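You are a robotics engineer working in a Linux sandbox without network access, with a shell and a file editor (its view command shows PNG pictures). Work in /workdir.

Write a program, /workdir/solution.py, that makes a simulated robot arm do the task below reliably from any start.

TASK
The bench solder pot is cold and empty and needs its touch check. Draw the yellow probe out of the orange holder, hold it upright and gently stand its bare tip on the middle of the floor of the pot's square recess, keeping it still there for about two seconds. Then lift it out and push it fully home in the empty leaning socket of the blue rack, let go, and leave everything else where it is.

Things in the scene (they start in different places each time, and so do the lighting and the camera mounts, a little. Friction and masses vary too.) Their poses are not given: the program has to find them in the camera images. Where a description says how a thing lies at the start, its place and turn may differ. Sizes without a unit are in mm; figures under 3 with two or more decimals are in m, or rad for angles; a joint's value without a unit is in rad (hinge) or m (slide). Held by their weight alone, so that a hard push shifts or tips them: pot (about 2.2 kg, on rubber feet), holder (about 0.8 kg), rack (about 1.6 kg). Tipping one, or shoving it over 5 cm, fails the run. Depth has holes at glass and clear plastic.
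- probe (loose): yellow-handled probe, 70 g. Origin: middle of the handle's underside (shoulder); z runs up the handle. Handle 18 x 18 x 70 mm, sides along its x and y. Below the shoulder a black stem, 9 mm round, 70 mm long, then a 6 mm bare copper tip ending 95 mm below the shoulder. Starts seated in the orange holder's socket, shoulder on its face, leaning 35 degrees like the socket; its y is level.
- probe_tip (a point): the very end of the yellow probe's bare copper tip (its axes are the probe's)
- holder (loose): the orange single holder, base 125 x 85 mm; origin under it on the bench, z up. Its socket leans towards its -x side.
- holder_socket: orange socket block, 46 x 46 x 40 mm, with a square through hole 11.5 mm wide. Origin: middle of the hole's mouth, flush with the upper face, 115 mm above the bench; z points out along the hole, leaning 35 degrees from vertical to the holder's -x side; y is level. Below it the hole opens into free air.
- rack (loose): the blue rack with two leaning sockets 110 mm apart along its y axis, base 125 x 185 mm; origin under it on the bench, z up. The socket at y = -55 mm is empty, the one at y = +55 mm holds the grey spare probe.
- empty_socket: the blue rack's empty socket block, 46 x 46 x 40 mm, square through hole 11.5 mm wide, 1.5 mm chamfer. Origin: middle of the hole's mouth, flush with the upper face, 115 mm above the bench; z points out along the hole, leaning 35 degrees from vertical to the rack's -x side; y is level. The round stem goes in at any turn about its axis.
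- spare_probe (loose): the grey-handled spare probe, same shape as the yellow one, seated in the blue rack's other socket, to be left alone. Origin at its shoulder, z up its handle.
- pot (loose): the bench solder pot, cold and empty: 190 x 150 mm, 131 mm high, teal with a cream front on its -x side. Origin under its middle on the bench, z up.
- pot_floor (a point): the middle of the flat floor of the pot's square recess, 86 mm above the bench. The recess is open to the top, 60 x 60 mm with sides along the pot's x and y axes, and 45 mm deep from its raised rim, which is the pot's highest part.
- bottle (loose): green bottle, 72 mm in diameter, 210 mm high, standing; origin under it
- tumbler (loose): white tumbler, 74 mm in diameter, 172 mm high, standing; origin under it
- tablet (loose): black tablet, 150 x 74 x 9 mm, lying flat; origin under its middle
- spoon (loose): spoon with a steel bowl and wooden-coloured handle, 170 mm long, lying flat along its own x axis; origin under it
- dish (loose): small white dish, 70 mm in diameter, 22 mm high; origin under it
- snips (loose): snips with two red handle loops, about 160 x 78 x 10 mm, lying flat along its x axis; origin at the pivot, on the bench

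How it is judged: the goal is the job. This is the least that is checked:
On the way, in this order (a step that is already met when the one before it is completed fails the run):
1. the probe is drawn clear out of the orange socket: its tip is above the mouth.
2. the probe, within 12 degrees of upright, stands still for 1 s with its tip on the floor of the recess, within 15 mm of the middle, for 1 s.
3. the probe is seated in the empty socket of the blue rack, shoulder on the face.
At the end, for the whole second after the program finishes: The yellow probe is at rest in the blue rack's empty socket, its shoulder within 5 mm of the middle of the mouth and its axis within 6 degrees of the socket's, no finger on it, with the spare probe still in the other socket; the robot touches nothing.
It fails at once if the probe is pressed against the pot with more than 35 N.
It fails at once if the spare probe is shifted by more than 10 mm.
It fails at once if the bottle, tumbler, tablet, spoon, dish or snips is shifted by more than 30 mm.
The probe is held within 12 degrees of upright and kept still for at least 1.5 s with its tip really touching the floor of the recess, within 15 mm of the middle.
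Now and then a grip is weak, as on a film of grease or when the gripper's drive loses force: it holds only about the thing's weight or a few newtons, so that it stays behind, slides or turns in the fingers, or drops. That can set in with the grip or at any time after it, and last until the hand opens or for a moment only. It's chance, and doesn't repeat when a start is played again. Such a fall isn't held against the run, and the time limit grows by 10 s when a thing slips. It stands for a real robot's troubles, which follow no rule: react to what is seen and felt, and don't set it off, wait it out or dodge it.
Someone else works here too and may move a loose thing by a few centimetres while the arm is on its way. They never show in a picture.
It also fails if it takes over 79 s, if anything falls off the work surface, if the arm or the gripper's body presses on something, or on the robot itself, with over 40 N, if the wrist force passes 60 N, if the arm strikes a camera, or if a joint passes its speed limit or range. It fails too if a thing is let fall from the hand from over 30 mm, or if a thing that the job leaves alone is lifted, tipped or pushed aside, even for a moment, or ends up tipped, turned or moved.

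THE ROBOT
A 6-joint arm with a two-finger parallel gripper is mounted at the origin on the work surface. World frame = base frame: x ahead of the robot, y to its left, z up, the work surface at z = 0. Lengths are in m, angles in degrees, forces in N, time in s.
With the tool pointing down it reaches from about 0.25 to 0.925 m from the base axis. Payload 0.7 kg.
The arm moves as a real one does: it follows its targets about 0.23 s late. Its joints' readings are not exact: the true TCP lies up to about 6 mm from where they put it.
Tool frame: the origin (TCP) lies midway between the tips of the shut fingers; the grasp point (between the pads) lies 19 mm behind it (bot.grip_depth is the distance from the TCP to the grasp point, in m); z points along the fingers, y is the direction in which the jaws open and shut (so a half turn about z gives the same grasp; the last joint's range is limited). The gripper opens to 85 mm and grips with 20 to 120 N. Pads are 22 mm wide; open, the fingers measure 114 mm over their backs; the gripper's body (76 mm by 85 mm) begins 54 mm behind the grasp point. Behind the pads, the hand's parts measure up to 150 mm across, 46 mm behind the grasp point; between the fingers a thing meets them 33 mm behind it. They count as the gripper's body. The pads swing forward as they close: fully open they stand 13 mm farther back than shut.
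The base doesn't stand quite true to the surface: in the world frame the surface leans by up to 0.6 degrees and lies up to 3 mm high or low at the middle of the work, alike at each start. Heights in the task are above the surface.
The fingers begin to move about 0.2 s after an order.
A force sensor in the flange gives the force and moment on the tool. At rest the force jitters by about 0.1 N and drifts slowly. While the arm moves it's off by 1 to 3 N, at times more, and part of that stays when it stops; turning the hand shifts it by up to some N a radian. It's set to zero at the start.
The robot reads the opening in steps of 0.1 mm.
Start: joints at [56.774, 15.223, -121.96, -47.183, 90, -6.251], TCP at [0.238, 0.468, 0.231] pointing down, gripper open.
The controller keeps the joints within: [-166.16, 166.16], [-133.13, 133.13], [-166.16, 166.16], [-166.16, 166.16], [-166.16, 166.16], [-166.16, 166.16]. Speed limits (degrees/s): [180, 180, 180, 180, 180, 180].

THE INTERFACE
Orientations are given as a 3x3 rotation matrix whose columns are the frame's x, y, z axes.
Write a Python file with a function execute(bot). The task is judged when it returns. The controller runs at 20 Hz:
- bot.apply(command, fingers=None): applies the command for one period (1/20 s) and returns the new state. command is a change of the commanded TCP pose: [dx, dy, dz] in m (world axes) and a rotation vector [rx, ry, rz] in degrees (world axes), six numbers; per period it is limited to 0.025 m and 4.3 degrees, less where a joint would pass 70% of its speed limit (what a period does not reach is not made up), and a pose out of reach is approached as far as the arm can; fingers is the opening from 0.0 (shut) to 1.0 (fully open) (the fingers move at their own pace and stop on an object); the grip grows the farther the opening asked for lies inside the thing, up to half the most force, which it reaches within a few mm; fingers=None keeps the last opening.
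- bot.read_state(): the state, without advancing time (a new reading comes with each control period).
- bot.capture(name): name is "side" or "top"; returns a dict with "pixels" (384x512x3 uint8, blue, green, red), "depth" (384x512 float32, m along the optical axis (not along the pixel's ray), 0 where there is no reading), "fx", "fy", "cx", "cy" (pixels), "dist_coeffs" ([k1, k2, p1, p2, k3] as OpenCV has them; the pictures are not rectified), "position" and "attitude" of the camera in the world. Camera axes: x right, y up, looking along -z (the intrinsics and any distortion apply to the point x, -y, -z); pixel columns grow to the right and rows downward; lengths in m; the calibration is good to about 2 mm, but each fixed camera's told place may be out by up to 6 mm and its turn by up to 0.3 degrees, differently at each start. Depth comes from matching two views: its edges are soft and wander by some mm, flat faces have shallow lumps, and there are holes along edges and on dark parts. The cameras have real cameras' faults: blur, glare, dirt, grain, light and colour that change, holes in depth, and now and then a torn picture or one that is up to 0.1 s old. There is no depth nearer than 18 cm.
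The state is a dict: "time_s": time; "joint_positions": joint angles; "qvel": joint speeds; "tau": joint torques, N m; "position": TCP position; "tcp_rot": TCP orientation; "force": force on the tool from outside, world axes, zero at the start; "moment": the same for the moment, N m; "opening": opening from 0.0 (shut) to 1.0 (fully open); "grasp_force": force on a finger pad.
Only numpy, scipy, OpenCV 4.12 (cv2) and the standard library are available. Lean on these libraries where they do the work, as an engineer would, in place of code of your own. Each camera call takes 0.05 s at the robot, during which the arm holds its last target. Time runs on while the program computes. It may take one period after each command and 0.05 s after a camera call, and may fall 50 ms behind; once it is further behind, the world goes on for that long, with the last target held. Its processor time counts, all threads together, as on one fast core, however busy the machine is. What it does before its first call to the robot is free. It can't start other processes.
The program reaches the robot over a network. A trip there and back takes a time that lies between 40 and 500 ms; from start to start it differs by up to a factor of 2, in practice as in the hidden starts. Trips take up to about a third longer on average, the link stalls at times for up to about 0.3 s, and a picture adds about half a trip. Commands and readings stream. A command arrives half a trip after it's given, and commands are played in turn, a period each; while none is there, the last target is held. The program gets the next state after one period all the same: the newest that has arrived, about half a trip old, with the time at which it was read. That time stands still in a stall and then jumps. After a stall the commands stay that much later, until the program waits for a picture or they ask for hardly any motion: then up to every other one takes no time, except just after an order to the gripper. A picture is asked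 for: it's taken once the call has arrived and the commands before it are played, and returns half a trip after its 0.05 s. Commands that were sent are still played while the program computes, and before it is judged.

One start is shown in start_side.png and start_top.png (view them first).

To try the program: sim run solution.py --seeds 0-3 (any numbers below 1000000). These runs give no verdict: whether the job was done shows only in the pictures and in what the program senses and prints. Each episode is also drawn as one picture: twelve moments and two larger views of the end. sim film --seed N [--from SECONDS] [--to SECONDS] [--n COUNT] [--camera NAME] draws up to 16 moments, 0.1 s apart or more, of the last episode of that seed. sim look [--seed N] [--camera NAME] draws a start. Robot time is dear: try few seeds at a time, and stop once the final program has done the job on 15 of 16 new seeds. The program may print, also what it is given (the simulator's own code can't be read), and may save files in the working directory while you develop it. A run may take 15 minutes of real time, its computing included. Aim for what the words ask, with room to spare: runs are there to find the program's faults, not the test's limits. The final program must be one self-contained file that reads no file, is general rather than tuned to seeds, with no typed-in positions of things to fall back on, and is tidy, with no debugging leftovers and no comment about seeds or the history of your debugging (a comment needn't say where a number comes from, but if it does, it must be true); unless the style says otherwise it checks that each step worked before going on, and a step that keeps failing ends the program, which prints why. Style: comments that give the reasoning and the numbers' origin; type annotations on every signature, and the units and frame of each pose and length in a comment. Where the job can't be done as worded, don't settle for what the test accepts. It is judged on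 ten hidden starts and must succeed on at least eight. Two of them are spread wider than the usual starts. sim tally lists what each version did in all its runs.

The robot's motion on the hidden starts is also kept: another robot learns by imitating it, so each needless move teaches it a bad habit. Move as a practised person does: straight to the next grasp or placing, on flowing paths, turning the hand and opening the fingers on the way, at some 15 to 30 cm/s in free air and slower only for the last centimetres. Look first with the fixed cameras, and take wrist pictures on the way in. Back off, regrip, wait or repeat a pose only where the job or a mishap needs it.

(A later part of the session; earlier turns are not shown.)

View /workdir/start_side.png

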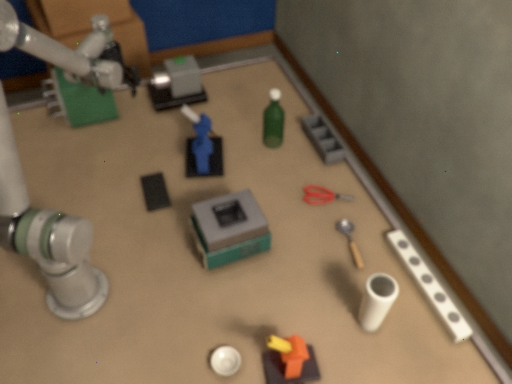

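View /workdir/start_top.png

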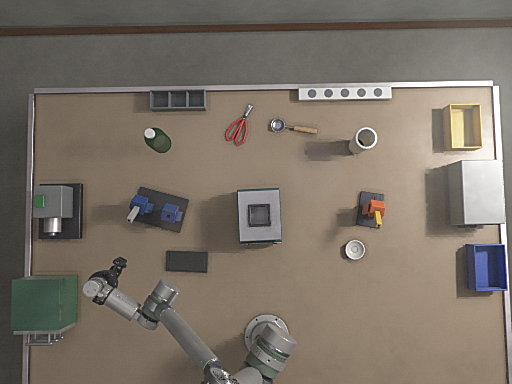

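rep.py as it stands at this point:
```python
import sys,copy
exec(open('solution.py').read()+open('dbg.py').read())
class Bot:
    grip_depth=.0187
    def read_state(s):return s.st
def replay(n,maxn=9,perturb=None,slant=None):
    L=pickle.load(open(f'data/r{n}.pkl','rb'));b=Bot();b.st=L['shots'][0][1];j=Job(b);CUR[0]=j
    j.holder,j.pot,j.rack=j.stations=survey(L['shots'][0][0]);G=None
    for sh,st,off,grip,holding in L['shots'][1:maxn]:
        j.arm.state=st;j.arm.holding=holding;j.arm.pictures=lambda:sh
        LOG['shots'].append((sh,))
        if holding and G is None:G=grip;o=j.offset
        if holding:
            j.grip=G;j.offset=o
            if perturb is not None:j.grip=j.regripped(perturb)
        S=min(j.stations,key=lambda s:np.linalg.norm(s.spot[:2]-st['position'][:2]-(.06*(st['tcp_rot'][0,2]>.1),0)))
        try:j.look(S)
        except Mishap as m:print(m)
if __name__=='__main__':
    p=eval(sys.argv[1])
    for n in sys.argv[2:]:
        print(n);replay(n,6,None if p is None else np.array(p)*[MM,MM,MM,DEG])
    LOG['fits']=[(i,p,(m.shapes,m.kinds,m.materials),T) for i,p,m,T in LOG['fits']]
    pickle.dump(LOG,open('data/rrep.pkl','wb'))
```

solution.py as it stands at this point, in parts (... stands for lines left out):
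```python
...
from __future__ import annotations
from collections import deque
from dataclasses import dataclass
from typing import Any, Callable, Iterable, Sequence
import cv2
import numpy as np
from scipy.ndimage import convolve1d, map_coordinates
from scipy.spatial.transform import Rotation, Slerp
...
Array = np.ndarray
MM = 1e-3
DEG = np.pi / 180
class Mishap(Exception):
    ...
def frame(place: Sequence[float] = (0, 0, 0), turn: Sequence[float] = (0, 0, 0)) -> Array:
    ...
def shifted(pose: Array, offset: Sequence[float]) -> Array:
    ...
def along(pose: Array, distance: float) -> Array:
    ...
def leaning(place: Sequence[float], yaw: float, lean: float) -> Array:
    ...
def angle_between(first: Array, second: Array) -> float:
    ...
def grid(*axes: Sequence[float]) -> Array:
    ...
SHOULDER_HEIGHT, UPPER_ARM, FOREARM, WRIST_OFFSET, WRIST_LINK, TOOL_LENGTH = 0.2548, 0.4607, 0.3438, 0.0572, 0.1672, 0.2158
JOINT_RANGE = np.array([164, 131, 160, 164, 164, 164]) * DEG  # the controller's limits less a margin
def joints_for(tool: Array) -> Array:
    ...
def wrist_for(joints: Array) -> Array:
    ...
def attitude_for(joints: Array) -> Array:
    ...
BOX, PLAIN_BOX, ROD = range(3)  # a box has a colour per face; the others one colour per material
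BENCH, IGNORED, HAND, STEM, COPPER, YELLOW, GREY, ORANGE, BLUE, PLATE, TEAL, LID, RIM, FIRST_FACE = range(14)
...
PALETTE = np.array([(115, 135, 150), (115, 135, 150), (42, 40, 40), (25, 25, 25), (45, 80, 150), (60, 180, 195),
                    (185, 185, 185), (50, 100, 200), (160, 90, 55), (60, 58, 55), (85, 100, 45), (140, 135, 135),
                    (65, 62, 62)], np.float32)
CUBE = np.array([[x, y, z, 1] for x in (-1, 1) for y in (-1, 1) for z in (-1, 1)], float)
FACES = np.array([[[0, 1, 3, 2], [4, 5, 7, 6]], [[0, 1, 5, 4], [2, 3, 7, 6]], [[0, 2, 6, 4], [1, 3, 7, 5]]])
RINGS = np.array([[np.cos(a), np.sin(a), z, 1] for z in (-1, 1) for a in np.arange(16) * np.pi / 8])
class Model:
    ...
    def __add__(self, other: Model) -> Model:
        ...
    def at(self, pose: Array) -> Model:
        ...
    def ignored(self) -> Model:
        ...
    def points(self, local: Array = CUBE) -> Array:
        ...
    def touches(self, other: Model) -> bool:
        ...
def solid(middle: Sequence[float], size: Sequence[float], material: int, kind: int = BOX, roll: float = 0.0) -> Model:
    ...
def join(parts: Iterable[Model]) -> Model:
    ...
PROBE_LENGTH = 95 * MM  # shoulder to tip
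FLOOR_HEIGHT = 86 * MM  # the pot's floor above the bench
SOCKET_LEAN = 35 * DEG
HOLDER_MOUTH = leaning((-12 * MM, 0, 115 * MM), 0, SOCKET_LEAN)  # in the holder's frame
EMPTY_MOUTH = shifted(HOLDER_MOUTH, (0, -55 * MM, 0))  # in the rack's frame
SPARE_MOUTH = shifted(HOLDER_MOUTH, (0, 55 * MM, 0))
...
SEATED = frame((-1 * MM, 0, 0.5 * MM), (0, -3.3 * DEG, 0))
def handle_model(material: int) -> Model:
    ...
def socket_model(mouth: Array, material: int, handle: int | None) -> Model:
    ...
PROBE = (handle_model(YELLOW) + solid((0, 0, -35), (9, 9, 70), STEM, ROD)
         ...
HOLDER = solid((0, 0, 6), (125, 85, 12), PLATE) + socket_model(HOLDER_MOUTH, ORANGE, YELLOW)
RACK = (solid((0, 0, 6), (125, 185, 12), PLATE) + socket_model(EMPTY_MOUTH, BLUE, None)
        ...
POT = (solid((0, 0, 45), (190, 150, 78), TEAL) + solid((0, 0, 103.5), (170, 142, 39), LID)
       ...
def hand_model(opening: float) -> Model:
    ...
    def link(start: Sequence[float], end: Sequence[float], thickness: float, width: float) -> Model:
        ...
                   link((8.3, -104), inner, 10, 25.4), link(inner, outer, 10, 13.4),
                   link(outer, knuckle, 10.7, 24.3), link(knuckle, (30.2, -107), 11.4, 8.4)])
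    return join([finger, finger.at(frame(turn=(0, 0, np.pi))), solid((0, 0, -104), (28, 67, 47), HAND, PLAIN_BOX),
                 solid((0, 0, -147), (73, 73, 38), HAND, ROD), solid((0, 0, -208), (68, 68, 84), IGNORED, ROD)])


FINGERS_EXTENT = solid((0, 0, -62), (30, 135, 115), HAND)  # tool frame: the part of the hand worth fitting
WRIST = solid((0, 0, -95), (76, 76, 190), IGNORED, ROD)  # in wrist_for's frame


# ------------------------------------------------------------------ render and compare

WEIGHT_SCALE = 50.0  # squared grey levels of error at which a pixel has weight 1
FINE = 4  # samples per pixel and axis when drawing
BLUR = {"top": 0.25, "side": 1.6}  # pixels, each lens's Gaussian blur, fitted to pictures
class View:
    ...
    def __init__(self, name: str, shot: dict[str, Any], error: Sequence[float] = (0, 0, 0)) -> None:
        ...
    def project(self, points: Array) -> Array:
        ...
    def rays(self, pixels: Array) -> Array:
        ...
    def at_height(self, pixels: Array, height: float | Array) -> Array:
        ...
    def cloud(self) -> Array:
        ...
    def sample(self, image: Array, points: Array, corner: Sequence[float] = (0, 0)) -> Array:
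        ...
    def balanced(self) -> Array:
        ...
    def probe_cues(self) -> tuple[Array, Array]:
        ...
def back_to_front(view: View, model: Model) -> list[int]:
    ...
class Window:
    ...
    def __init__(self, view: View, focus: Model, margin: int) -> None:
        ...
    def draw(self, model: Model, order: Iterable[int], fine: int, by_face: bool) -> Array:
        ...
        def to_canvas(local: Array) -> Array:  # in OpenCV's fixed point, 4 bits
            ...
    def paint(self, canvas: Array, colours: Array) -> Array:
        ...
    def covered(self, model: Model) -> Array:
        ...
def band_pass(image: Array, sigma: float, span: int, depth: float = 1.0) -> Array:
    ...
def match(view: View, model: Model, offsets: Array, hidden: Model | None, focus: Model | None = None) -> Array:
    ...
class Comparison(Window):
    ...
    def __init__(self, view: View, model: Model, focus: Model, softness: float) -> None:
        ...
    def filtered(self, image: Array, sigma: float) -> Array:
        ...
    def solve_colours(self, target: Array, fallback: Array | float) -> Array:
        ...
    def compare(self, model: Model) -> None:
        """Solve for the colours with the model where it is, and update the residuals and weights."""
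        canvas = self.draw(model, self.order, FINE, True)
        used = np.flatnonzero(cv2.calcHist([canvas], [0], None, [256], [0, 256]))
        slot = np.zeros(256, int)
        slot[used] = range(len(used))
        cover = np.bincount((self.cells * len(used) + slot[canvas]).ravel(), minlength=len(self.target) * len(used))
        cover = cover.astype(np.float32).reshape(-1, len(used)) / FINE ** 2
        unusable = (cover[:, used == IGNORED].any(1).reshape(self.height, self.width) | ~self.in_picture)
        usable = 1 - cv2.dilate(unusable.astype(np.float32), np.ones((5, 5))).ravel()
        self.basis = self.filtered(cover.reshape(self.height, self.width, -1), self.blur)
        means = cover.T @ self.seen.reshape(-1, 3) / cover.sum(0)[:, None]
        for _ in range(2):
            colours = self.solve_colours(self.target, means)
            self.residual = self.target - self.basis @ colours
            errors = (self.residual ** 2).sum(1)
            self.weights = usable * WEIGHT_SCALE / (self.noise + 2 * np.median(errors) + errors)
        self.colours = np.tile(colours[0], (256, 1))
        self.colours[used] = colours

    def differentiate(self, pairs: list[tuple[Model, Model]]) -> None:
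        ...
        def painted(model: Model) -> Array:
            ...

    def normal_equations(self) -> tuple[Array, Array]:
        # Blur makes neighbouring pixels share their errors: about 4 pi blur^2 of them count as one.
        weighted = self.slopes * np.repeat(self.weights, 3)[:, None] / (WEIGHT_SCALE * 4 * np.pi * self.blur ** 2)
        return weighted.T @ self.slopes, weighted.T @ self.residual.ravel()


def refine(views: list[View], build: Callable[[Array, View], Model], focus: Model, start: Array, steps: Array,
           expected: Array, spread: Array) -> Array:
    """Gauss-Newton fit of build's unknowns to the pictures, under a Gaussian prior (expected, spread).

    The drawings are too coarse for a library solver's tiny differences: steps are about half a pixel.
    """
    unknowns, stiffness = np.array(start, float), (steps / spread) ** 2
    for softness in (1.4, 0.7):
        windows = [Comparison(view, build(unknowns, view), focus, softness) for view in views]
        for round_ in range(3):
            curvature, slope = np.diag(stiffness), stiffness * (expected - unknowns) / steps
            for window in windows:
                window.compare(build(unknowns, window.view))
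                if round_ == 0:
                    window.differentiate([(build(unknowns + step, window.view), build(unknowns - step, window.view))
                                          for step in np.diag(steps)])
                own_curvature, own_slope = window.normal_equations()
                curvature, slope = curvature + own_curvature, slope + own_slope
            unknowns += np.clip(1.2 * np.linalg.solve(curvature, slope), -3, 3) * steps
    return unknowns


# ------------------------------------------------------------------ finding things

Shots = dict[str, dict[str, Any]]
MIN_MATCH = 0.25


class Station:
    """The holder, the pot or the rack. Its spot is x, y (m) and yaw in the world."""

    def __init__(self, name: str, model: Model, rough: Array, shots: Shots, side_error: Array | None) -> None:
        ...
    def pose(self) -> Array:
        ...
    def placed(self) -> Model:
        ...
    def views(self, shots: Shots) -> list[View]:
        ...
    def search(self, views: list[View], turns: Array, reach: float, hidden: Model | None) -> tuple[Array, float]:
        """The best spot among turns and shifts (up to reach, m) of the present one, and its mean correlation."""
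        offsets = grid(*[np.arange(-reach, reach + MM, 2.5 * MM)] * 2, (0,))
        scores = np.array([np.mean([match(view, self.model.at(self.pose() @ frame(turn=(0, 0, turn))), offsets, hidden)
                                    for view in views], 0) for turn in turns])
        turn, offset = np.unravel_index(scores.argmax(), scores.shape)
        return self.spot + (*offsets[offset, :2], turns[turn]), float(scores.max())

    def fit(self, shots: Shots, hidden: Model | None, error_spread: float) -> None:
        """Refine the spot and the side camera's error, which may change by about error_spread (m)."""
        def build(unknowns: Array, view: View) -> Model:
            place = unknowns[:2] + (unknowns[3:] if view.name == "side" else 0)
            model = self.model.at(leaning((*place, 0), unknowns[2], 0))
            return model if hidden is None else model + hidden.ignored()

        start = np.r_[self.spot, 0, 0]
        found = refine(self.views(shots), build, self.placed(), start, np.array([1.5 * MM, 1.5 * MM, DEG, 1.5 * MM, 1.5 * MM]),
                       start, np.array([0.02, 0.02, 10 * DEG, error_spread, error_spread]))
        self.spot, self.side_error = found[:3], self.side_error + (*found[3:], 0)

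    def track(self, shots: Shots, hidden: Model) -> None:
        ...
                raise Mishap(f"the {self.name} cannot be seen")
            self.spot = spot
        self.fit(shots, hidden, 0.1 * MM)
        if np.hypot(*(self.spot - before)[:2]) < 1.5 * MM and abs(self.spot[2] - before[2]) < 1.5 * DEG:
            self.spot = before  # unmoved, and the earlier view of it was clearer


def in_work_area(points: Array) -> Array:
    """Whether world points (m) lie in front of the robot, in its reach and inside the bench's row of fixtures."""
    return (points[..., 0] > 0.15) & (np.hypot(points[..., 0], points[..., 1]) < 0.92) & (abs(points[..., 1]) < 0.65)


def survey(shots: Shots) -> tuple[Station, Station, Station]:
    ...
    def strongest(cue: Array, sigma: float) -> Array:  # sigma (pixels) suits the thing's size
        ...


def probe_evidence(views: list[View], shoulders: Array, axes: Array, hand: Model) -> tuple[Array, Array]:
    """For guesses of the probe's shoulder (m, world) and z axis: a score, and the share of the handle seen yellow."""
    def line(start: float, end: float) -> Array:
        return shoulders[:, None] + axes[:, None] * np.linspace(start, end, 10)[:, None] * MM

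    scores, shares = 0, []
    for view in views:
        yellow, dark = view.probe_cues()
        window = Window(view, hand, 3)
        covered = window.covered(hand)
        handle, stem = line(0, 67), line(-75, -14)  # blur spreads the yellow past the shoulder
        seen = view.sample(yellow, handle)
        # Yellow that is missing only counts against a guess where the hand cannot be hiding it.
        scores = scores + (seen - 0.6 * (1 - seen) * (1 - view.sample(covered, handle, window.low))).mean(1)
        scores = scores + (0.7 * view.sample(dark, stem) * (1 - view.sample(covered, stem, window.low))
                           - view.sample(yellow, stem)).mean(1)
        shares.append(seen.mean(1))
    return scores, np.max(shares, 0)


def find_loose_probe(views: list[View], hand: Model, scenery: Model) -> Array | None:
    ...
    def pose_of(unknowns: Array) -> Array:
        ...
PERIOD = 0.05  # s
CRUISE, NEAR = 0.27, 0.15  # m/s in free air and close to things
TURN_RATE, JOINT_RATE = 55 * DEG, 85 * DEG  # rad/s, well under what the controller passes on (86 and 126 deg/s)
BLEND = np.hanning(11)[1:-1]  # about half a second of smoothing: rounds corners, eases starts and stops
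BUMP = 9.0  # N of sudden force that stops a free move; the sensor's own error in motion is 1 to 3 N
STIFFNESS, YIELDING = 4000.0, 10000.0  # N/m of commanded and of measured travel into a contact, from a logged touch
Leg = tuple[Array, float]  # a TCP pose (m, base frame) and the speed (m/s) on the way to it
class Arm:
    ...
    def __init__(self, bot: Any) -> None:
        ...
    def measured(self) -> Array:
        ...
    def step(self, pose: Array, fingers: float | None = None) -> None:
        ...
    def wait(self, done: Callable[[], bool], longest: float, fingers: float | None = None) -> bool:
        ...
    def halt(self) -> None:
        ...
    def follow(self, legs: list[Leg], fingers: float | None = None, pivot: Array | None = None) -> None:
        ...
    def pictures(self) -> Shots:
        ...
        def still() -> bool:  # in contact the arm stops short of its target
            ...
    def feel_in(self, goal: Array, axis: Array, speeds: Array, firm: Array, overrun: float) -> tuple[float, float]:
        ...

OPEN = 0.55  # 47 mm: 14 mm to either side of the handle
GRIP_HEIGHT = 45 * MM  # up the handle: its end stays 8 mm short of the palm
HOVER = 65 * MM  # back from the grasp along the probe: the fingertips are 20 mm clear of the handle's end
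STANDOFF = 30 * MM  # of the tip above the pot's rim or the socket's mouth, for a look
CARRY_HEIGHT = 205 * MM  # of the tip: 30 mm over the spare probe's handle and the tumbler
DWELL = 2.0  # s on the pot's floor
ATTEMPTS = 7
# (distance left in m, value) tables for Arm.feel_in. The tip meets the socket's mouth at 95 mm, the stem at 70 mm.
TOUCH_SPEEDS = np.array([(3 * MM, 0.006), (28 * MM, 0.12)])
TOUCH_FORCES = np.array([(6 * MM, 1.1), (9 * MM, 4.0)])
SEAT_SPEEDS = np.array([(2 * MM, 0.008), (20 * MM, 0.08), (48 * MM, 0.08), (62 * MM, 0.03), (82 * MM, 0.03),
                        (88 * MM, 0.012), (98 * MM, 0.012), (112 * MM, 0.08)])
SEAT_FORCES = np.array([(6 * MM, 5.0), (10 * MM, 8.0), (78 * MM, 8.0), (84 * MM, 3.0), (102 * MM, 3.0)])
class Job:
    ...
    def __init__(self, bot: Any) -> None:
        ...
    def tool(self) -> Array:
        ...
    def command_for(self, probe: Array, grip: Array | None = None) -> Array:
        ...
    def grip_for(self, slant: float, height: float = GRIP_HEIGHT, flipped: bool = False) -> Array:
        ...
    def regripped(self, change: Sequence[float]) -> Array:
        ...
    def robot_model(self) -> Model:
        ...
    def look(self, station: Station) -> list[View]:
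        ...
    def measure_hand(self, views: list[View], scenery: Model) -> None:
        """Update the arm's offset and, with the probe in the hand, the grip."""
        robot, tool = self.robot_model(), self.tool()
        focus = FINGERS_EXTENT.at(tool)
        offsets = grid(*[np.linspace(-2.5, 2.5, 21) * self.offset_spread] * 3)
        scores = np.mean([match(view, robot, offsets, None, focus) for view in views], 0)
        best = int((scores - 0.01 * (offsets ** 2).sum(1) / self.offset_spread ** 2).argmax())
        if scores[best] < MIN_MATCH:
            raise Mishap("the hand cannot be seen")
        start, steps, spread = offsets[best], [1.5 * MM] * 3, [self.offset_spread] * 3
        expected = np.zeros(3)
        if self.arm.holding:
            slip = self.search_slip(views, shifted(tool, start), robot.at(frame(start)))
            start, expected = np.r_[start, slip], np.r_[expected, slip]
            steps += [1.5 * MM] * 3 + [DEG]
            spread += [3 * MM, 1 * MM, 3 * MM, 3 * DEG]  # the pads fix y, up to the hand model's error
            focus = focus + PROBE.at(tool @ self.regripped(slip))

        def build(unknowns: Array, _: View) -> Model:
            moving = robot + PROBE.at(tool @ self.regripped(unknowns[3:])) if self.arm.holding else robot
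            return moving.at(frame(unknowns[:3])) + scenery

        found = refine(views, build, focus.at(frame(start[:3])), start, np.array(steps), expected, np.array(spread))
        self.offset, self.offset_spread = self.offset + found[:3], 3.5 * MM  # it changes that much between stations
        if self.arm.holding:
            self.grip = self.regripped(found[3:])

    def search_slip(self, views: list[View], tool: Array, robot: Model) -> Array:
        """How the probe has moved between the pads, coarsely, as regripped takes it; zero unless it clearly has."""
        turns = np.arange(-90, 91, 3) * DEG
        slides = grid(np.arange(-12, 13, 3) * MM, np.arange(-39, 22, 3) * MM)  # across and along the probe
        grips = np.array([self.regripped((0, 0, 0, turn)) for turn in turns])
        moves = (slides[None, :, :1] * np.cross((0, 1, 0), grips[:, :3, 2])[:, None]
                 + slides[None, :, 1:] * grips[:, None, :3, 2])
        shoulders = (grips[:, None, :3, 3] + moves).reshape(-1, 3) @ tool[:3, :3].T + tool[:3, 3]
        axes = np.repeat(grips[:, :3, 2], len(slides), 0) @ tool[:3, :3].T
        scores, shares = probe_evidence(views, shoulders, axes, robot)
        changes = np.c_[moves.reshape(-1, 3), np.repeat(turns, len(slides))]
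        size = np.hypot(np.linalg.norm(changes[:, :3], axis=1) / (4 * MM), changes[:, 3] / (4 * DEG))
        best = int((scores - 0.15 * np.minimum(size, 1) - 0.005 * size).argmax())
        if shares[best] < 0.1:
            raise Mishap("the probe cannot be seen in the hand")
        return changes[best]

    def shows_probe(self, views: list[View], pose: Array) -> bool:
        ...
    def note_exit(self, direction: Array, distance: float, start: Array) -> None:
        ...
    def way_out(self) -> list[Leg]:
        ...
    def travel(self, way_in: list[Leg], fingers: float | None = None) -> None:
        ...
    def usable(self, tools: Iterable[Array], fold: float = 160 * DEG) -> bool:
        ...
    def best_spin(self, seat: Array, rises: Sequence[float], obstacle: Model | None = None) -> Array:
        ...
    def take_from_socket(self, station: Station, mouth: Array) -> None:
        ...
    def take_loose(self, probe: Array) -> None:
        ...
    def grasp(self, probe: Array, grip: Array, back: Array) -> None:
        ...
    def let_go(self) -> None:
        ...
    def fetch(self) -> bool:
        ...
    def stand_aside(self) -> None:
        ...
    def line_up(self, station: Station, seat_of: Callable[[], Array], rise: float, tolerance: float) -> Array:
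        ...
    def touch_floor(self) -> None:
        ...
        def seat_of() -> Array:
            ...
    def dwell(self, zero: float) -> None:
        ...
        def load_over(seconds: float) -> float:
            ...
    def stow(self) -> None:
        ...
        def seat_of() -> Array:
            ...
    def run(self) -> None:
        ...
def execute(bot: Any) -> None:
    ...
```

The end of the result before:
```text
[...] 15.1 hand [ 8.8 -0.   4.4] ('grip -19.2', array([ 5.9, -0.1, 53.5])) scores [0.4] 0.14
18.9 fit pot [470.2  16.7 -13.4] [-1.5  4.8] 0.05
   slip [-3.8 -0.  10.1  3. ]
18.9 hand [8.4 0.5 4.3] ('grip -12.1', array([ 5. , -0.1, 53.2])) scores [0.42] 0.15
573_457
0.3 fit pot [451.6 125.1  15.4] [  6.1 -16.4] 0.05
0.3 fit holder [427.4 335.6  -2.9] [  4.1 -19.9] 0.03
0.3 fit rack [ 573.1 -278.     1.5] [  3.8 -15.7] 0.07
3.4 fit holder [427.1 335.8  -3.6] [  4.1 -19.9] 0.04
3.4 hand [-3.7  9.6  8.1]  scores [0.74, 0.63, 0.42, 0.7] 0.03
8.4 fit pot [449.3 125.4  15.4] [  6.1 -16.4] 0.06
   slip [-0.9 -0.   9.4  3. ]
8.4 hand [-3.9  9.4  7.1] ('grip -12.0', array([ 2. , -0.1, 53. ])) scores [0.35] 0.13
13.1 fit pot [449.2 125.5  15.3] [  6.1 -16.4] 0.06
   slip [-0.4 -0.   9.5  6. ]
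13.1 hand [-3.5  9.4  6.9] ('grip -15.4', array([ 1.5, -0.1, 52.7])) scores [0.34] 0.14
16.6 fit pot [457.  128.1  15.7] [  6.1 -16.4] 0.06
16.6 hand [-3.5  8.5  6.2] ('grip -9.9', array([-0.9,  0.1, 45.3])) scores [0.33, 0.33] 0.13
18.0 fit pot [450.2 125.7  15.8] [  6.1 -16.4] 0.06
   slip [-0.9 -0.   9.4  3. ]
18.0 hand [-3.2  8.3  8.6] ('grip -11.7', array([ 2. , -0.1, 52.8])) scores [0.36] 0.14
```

```bash
cd /workdir; cat > ed.py <<'E'
s=open('solution.py').read()
def R(a,b):
    global s
    assert s.count(a)==1,(s.count(a),a)
    s=s.replace(a,b)
def B(a,b,new):
    "replace from marker a up to (not including) marker b"
    global s
    assert s.count(a)==1,(s.count(a),a)
    i=s.index(a);j=s.index(b,i);s=s[:i]+new+s[j:]
def W(): open('solution.py','w').write(s)
E
python3 - <<'E'
from ed import *
B('def refine(','# ------------------------------------------------------------------ finding','''Builder = Callable[[Array, View], Model]  # the world model that a view should show for some unknowns


def refine(views: list[View], build: Builder, focus: Model, start: Array, steps: Array, expected: Array,
           spread: Array) -> Array:
    """Gauss-Newton fit of build's unknowns to the pictures, under a Gaussian prior (expected, spread).

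    The drawings are too coarse for a library solver's tiny differences: steps are about half a pixel.
    """
    unknowns, stiffness = np.array(start, float), (steps / spread) ** 2
    for softness, close_enough in ((1.4, 0.25), (0.7, 0.08)):
        windows = [Comparison(view, build(unknowns, view), focus, softness) for view in views]
        strayed = np.inf  # steps since the slopes were drawn
        for _ in range(7):
            curvature, slope = np.diag(stiffness), stiffness * (expected - unknowns) / steps
            for window in windows:
                window.compare(build(unknowns, window.view))
                if strayed > 1.5:
                    window.differentiate([(build(unknowns + step, window.view), build(unknowns - step, window.view))
                                          for step in np.diag(steps)])
                own_curvature, own_slope = window.normal_equations()
                curvature, slope = curvature + own_curvature, slope + own_slope
            change = np.clip(1.3 * np.linalg.solve(curvature, slope), -3, 3)  # reweighting steps fall short
            unknowns += change * steps
            strayed = abs(change).max() + (0 if strayed > 1.5 else strayed)
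            if abs(change).max() < close_enough:
                break
    return unknowns


def misfit(views: list[View], build: Builder, focus: Model, unknowns: Array) -> float:
    """What refine minimises, without the prior; it ranks rival fits that share a focus."""
    total = 0.0
    for view in views:
        window = Comparison(view, build(unknowns, view), focus, 1.0)
        window.compare(build(unknowns, view))
        total += np.log1p((window.residual ** 2).sum(1) / (window.noise + 20)) @ window.usable / (4 * np.pi * window.blur ** 2)
    return total


''')
R("usable = 1 - cv2.dilate(unusable","self.usable = 1 - cv2.dilate(unusable")
R("self.weights = usable * W","self.weights = self.usable * W")
B('    def fit(self, shots','def in_work_area','''    def fit(self, shots: Shots, hidden: Model | None, error_spread: float, rival: Array | None = None) -> None:
        """Refine the spot, or a rival spot if that fits better, and the side error to within error_spread (m)."""
        def build(unknowns: Array, view: View) -> Model:
            place = unknowns[:2] + (unknowns[3:] if view.name == "side" else 0)
            model = self.model.at(leaning((*place, 0), unknowns[2], 0))
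            return model if hidden is None else model + hidden.ignored()

        views = self.views(shots)
        starts = [np.r_[spot, 0, 0] for spot in (self.spot, rival) if spot is not None]
        outlines = [self.model.at(leaning((*start[:2], 0), start[2], 0)) for start in starts]
        steps = np.array([1.5 * MM, 1.5 * MM, DEG, 1.5 * MM, 1.5 * MM])
        spread = np.array([0.02, 0.02, 10 * DEG, error_spread, error_spread])
        fits = [refine(views, build, outline, start, steps, start, spread) for start, outline in zip(starts, outlines)]
        found = fits[0] if rival is None else min(fits, key=lambda fit: misfit(views, build, join(outlines), fit))
        self.spot, self.side_error = found[:3], self.side_error + (*found[3:], 0)

    def track(self, shots: Shots, hidden: Model) -> None:
        """Find it again, as someone may have moved it by a few centimetres; hidden is what may cover it."""
        before, rival = self.spot, None
        spot, score = self.search(self.views(shots), np.array([0.0]), 70 * MM, hidden)
        if np.hypot(*(spot - before)[:2]) > 6 * MM or score < 0.3:
            rival, score = self.search(self.views(shots), np.arange(-16, 17, 8) * DEG, 70 * MM, hidden)
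        if score < MIN_MATCH:
            raise Mishap(f"the {self.name} cannot be seen")
        self.fit(shots, hidden, 0.1 * MM, rival)
        if np.hypot(*(self.spot - before)[:2]) < 1.5 * MM and abs(self.spot[2] - before[2]) < 1.5 * DEG:
            self.spot = before  # unmoved, and the earlier view of it was clearer


''')
R("MIN_MATCH = 0.25","MIN_MATCH = 0.18")
R("WRIST = solid((0, 0, -95), (76, 76, 190), IGNORED, ROD)  # in wrist_for's frame",
"WRIST = (solid((0, 0, -95), (76, 76, 190), IGNORED, ROD)  # in wrist_for's frame: the link and the joint before it\n         + solid((0, -70, -167), (100, 100, 220), IGNORED, ROD, np.pi / 2))")
B('''    def line(start: float, end''','''    scores, shares = 0''','''    def line(start: float | Array, end: float | Array) -> Array:  # mm up the axis
        return shoulders[:, None] + axes[:, None] * np.atleast_2d(np.linspace(start, end, 10).T)[..., None] * MM

''')
R("        handle, stem = line(0, 67), line(-75, -14)  # blur spreads the yellow past the shoulder\n","""        # Seen at a slant, the handle's 9 mm half width overhangs the stem.
        sight = abs(axes @ (shoulders[0] - view.place)) / np.linalg.norm(shoulders[0] - view.place)
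        overhang = np.minimum(9 * sight / np.sqrt(1.001 - sight ** 2), 25)
        handle, stem = line(2 - overhang, 67), line(-75, -6 - overhang)
""")
B('''        start, steps, spread = offsets[best]''','''    def search_slip''','''        start, steps, spread = offsets[best], np.full(3, 1.5 * MM), np.full(3, self.offset_spread)

        def build(unknowns: Array, _: View) -> Model:
            moving = robot + PROBE.at(tool @ self.regripped(unknowns[3:])) if self.arm.holding else robot
            return moving.at(frame(unknowns[:3])) + scenery

        def fit_held(slip: Array, slide_spread: float, turn_spread: float) -> tuple[Array, Model]:
            outline = (focus + PROBE.at(tool @ self.regripped(slip))).at(frame(start))
            # The pads fix the probe's y, up to the hand model's error.
            return refine(views, build, outline, np.r_[start, slip], np.r_[steps, steps, DEG], np.r_[0, 0, 0, slip],
                          np.r_[spread, slide_spread, 1 * MM, slide_spread, turn_spread]), outline

        if self.arm.holding:
            found, outline = fit_held(np.zeros(4), 2.5 * MM, 2 * DEG)
            slip = self.search_slip(views, shifted(tool, found[:3]), robot.at(frame(found[:3])))
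            if slip.any():
                rival, rival_outline = fit_held(slip, 10 * MM, 10 * DEG)
                outline += rival_outline
                gain = misfit(views, build, outline, found) - misfit(views, build, outline, rival)
                print("   gain",gain,rival[3:]*[1e3,1e3,1e3,57.3])
                if gain > SLIP_EVIDENCE:
                    found = rival
            self.grip = self.regripped(found[3:])
        else:
            found = refine(views, build, focus.at(frame(start)), start, steps, np.zeros(3), spread)
        self.offset, self.offset_spread = self.offset + found[:3], 3.5 * MM  # it changes that much between stations

''')
R("ATTEMPTS = 7","SLIP_EVIDENCE = 0.5\nATTEMPTS = 7")
W()
E
export OMP_NUM_THREADS=1; python3 rep.py None 748_350 688_627 573_457 | grep -v "^0\."; for p in "(0,0,-15,0)" "(0,0,8,0)" "(3,0,0,15)" "(0,0,-5,-35)" "(0,0,0,-7)"; do echo $p; python3 rep.py $p 748_350 688_627 573_457 | grep -E "grip|gain|seen"|cut -c1-75; done
```

```text
748_350
3.2 fit holder [404.4 272.4   9. ] [-9.5 -4.8] 0.04
3.2 hand [5.5 2.3 7.6]  scores [0.78, 0.51, 0.77, 0.74] 0.05
8.8 fit pot [672.3 -25.2 -16.8] [-9.9 -1.1] 0.17
8.8 hand [ 5.3 -1.   4.2] ('grip -25.9', array([-1.5,  0.1, 44.7])) scores [0.4, 0.4] 0.17
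13.3 fit pot [672.2 -25.  -16.6] [-9.9 -1.1] 0.15
   slip [-0.8 -0.   4.2  9. ]
   gain 2.6902008 [0.2 0.  4.9 9.1]
13.3 hand [ 5.9 -0.6  5.4] ('grip -34.1', array([ 2.6,  0. , 49.1])) scores [0.38, 0.38] 0.23
17.1 fit pot [672.5 -24.2 -16.8] [-9.9 -1.1] 0.14
17.1 hand [ 6.8 -0.6  4.5] ('grip -25.8', array([-0.6,  0.1, 44.9])) scores [0.45, 0.45] 0.18
18.4 fit pot [672.3 -25.2 -16.8] [-9.9 -1.1] 0.13
18.4 hand [ 6.3 -1.8  4.4] ('grip -25.6', array([-1. ,  0. , 44.7])) scores [0.4, 0.4] 0.19
688_627
3.5 fit holder [587.3 368.8 -18. ] [-3.   3.5] 0.03
3.5 hand [9.1 1.9 2.8]  scores [0.87, 0.67, 0.76, 0.81] 0.05
8.8 fit pot [469.8  16.8 -13.6] [-1.5  4.9] 0.05
   slip [-4.5 -0.   7.2  3. ]
   gain 0.0871582 [-1.1 -0.   3.9 -0.2]
8.8 hand [8.3 0.2 2.9] ('grip -9.3', array([ 0.9,  0.1, 45.5])) scores [0.4] 0.21
10.0 fit pot [469.9  16.8 -13.5] [-1.5  5. ] 0.05
   slip [-4.5 -0.   7.2  3. ]
   gain 0.65382385 [-1.2 -0.   3.7 -0. ]
10.0 hand [ 7.8 -0.3  4.3] ('grip -10.0', array([ 1.8, -0. , 48.4])) scores [0.4] 0.23
15.1 fit pot [469.8  16.9 -13.7] [-1.5  5. ] 0.05
   slip [-2.1 -0.   3.7  6. ]
   gain 0.1480484 [-1.1 -0.   3.6  0.3]
15.1 hand [ 8.7 -0.2  2.8] ('grip -10.0', array([ 0.4,  0.1, 45.3])) scores [0.38] 0.23
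18.9 fit pot [470.1  16.7 -13.5] [-1.5  5. ] 0.05
   slip [-4.5 -0.   7.2  3. ]
   gain 4.2901306 [-7.6 -0.   6.6  3.9]
18.9 hand [8.3 0.5 3.6] ('grip -13.9', array([ 8.9, -0. , 49.6])) scores [0.41] 0.24
573_457
3.4 fit holder [427.2 335.8  -3.7] [  3.8 -20.1] 0.04
3.4 hand [-3.7  9.6  8.2]  scores [0.74, 0.63, 0.42, 0.7] 0.04
8.4 fit pot [450.6 125.5  15.3] [  4.2 -16.9] 0.16
8.4 hand [-3.8  9.2  6.3] ('grip -10.9', array([-0.7,  0. , 45. ])) scores [0.33, 0.33] 0.15
13.1 fit pot [450.6 125.6  15.3] [  4.2 -16.9] 0.06
   slip [-0.  0.  0.  6.]
   gain 0.3018074 [-2.3  0.   1.1  6.6]
13.1 hand [-3.5  9.2  6.2] ('grip -9.9', array([ 0.2,  0. , 45.1])) scores [0.31] 0.25
16.6 fit pot [450.5 125.6  15.5] [  4.2 -16.9] 0.17
16.6 hand [-3.3  8.4  6.9] ('grip -10.6', array([-0.8,  0. , 45. ])) scores [0.31, 0.31] 0.14
18.0 fit pot [450.5 125.6  15.5] [  4.2 -16.9] 0.17
18.0 hand [-2.9  7.7  7.4] ('grip -10.5', array([-0.5,  0. , 45. ])) scores [0.32, 0.32] 0.14
(0,0,-15,0)
   gain 5.4899063 [ 2.4 -0.  13.1  0.4]
8.8 hand [ 5.1 -1.1  4.4] ('grip -25.4', array([-2.9, -0. , 44.2])) scores 
   gain 4.131981 [ 2.5 -0.  19.5  9.8]
13.3 hand [ 5.9 -0.6  5.5] ('grip -34.8', array([ 2.7, -0. , 48.8])) scores
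   gain 3.617157 [ 0.2  0.  14.1  1.6]
17.1 hand [ 6.4 -0.5  4.5] ('grip -26.6', array([-0.2,  0. , 44.1])) scores
   gain 4.719017 [ 2.3 -0.  14.3  0.3]
18.4 hand [ 5.8 -1.6  4.8] ('grip -25.3', array([-2.3, -0. , 45.3])) scores
   gain 5.714073 [-1.1 -0.  18.8 -0.3]
8.8 hand [8.3 0.4 3.3] ('grip -9.7', array([ 1.6, -0. , 48.6])) scores [0.4
   gain 5.0977936 [-1.3 -0.  18.5 -0. ]
10.0 hand [ 7.9 -0.3  4.1] ('grip -10.0', array([ 1.9, -0. , 48.2])) scores
   gain 4.908577 [-1.  -0.  18.6  0.1]
15.1 hand [ 8.7 -0.1  4. ] ('grip -10.1', array([ 1.6, -0. , 48.4])) scores
   gain 2.9783096 [-6.8 -0.  21.3  3.9]
18.9 hand [8.4 0.5 3.6] ('grip -13.9', array([ 9.1, -0. , 49.3])) scores [0
   gain 3.685814 [-0.  -0.  16.6  2.3]
8.4 hand [-3.7  9.4  6.6] ('grip -12.3', array([ 0.9, -0. , 46.4])) scores 
   gain 3.482891 [-1.   0.  16.6  7.2]
13.1 hand [-3.5  9.2  6.5] ('grip -17.2', array([ 3.3,  0. , 45.8])) scores
   gain 2.4317932 [-2.1 -0.  15.4  3.1]
16.6 hand [-3.3  8.4  7. ] ('grip -13.1', array([ 2.9, -0. , 44.7])) scores
   gain 3.5771027 [-2.2 -0.  16.   2.9]
18.0 hand [-2.9  8.1  7.2] ('grip -12.9', array([ 3.1, -0. , 45.3])) scores
(0,0,8,0)
   gain 4.024742 [ 1.2  0.  -7.6  1.6]
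8.8 hand [ 5.2 -0.7  4.7] ('grip -26.6', array([-1.1,  0. , 46. ])) scores 
   gain 2.138092 [-1.   0.  -2.9  9.5]
13.3 hand [ 5.8 -0.6  5.3] ('grip -34.5', array([ 2.6,  0. , 49.3])) scores
   gain 4.9298096 [-0.7  0.  -9.   1.7]
17.1 hand [ 6.4 -0.5  4.5] ('grip -26.7', array([-0.1,  0. , 44. ])) scores
   gain -0.5834961 [ 2.1 -0.  -8.6  0.4]
18.4 hand [ 6.7 -1.6  4.7] ('grip -26.2', array([ 0.9,  0.1, 51.7])) scores
8.8 hand [8.3 0.4 3.8] ('grip -9.7', array([ 1.6, -0.1, 52.5])) scores [0.4
10.0 hand [8.1 0.2 4.2] ('grip -9.8', array([ 1.6, -0.1, 52.3])) scores [0.
   gain -0.14112854 [-5.6 -0.  -1.4  9.5]
15.1 hand [ 8.7 -0.1  4.5] ('grip -9.8', array([ 1.5, -0.1, 52.4])) scores 
18.9 hand [8.1 0.4 3.7] ('grip -10.2', array([ 1.6, -0.1, 52.3])) scores [0
   gain 1.7174072 [-1.8 -0.  -7.2  2.7]
8.4 hand [-3.8  9.4  6.2] ('grip -12.7', array([ 1.6, -0. , 45.5])) scores 
   gain 1.6539078 [-3.6 -0.  -5.7  7. ]
13.1 hand [-3.5  9.2  6.7] ('grip -17.0', array([ 3.2, -0. , 46.4])) scores
   gain 0.72844696 [-4.5 -0.  -6.9  3.8]
16.6 hand [-3.4  8.3  7.4] ('grip -13.8', array([ 4.1, -0. , 45.1])) scores
   gain 1.7656326 [-4.4 -0.  -7.   3.4]
18.0 hand [-2.9  8.2  7.1] ('grip -13.4', array([ 4. , -0. , 45.1])) scores
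(3,0,0,15)
   gain 4.6120224 [ -1.5   0.   -3.4 -14.3]
8.8 hand [ 5.3 -0.9  3.8] ('grip -25.7', array([-2.4,  0. , 43.2])) scores 
   gain 3.2347565 [-2.5  0.   4.1 -6.2]
13.3 hand [ 5.8 -0.6  5.4] ('grip -33.8', array([ 2.1,  0. , 49. ])) scores
   gain 10.613922 [ -2.8  -0.   -3.4 -14.1]
17.1 hand [ 6.5 -0.7  3.1] ('grip -25.9', array([-1.3, -0. , 42.6])) scores
   gain 5.0732193 [ -0.4  -0.   -1.2 -14.8]
18.4 hand [ 5.8 -1.8  5. ] ('grip -25.2', array([-2.4, -0. , 45.7])) scores
   gain 7.786186 [ -3.9  -0.    3.4 -15.2]
8.8 hand [8.3 0.4 3.4] ('grip -9.8', array([ 1.7, -0. , 48.9])) scores [0.3
   gain 5.8797226 [ -4.4  -0.1   3.  -14.8]
10.0 hand [ 7.8 -0.3  4.3] ('grip -10.2', array([ 2.1, -0.1, 48.5])) scores
   gain 3.8784485 [ -4.1   0.    2.4 -14.8]
15.1 hand [ 8.6 -0.1  3.7] ('grip -10.2', array([ 1.7,  0. , 47.9])) scores
   gain 6.7821198 [-10.7  -0.    5.4 -11.1]
18.9 hand [8.3 0.5 3.6] ('grip -13.9', array([ 8.9, -0. , 48.9])) scores [0
   gain 5.311035 [ -5.2  -0.    0.2 -11.8]
8.4 hand [-3.8  9.3  6.3] ('grip -13.2', array([ 2.3, -0. , 45.3])) scores 
   gain 2.3035126 [-5.1 -0.   1.3 -8.6]
13.1 hand [-3.4  9.2  6.5] ('grip -16.4', array([ 2.6, -0. , 46.1])) scores
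   gain 4.2552567 [ -5.6  -0.    0.1 -12. ]
16.6 hand [-3.4  8.4  7.2] ('grip -13.0', array([ 2.7, -0. , 45.1])) scores
   gain 5.412468 [ -6.2  -0.    0.1 -12. ]
18.0 hand [-2.9  7.9  7.4] ('grip -13.0', array([ 3.3, -0. , 45. ])) scores
(0,0,-5,-35)
   gain 9.809723 [ 5.2 -0.   2.  35.3]
8.8 hand [ 5.2 -0.9  3.9] ('grip -25.3', array([-3. , -0. , 44.1])) scores 
   gain 5.1168137 [ 3.4 -0.   8.5 45.2]
13.3 hand [ 5.8 -0.5  5.4] ('grip -35.2', array([ 3. , -0. , 48.9])) scores
   gain 14.917145 [ 2.6  0.   3.  36.7]
17.1 hand [ 6.5 -0.4  4.4] ('grip -26.7', array([-0.1,  0. , 43.9])) scores
   gain 6.6789856 [ 6.  -0.1  4.2 34.9]
18.4 hand [ 5.8 -1.8  5.1] ('grip -24.9', array([-2.7, -0.1, 46.4])) scores
   gain 6.84317 [ 2.  -0.   8.5 34.6]
8.8 hand [8.3 0.4 3.5] ('grip -9.6', array([ 1.5, -0. , 49.2])) scores [0.4
   gain 4.60437 [ 1.8 -0.1  7.9 34.9]
10.0 hand [ 7.8 -0.3  4.3] ('grip -9.9', array([ 1.7, -0.1, 48.6])) scores 
   gain 3.3091202 [ 1.4 -0.   8.2 36. ]
15.1 hand [ 8.6 -0.2  4.2] ('grip -11.0', array([ 2.3, -0. , 48.8])) scores
   gain 1.4468155 [-0.5 -0.   7.5 36.5]
18.9 hand [8.2 0.4 3.2] ('grip -11.5', array([ 4.1, -0. , 47.7])) scores [0
   gain 3.060089 [ 1.2 -0.   4.9 38. ]
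8.4 hand [-3.8  9.2  6.5] ('grip -13.0', array([ 2.1, -0. , 45.5])) scores 
   gain 3.6334763 [ 0.  -0.   6.  42.6]
13.1 hand [-3.4  9.2  6.6] ('grip -17.6', array([ 3.9, -0. , 46.2])) scores
   gain 4.740425 [-1.5 -0.   5.  39.1]
16.6 hand [-3.3  8.3  7.4] ('grip -14.1', array([ 4.8, -0. , 44.9])) scores
   gain 5.4369965 [-1.6 -0.   5.  38.8]
18.0 hand [-2.9  7.8  7.5] ('grip -13.8', array([ 4.8, -0. , 44.9])) scores
(0,0,0,-7)
   gain 11.85041 [ 1.7 -0.  -2.2  7.6]
8.8 hand [ 5.3 -0.9  3.9] ('grip -25.6', array([-2.5, -0. , 43.7])) scores 
   gain 2.5407486 [ 0.9  0.   4.3 15.3]
13.3 hand [ 5.8 -0.6  5.3] ('grip -33.3', array([ 1.6,  0. , 49.1])) scores
   gain 7.3318787 [-0.4  0.  -2.8  8.1]
17.1 hand [ 6.3 -0.8  3.3] ('grip -26.1', array([-0.9,  0. , 42.3])) scores
   gain 10.267876 [ 2.3 -0.1 -1.3  6.9]
18.4 hand [ 5.8 -1.8  4.3] ('grip -24.9', array([-2.6, -0.1, 44.8])) scores
   gain 2.4476318 [-1.  -0.   3.9  6.7]
8.8 hand [8.2 0.3 3.5] ('grip -9.7', array([ 1.7, -0. , 48.7])) scores [0.4
   gain 3.3580093 [-1.4 -0.   3.7  7.1]
10.0 hand [ 7.8 -0.3  4.3] ('grip -10.1', array([ 2.1, -0. , 48.4])) scores
   gain -0.53645325 [-4.   0.   5.3 14.3]
15.1 hand [ 8.8 -0.3  3.4] ('grip -3.1', array([-0.1,  0.1, 45.4])) scores 
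   gain 6.349251 [-7.4 -0.   6.4 10.7]
18.9 hand [8.4 0.5 3.4] ('grip -13.7', array([ 8.7, -0. , 49.5])) scores [0
   gain 3.8068771 [-0.4 -0.   1.4  9.1]
8.4 hand [-3.8  9.4  6.5] ('grip -12.1', array([ 0.7, -0. , 46.3])) scores 
   gain 2.795742 [-1.7 -0.   1.4 13. ]
13.1 hand [-3.5  9.2  6.3] ('grip -16.0', array([ 2.1, -0. , 45.9])) scores
   gain 3.5808334 [-2.2  0.   0.5  9.7]
16.6 hand [-3.3  8.5  7.1] ('grip -12.7', array([ 2.3,  0. , 44.9])) scores
   gain 4.2806854 [-2.6 -0.   0.9  9.7]
18.0 hand [-2.8  7.9  7.4] ('grip -12.7', array([ 2.8, -0. , 45.3])) scores
```

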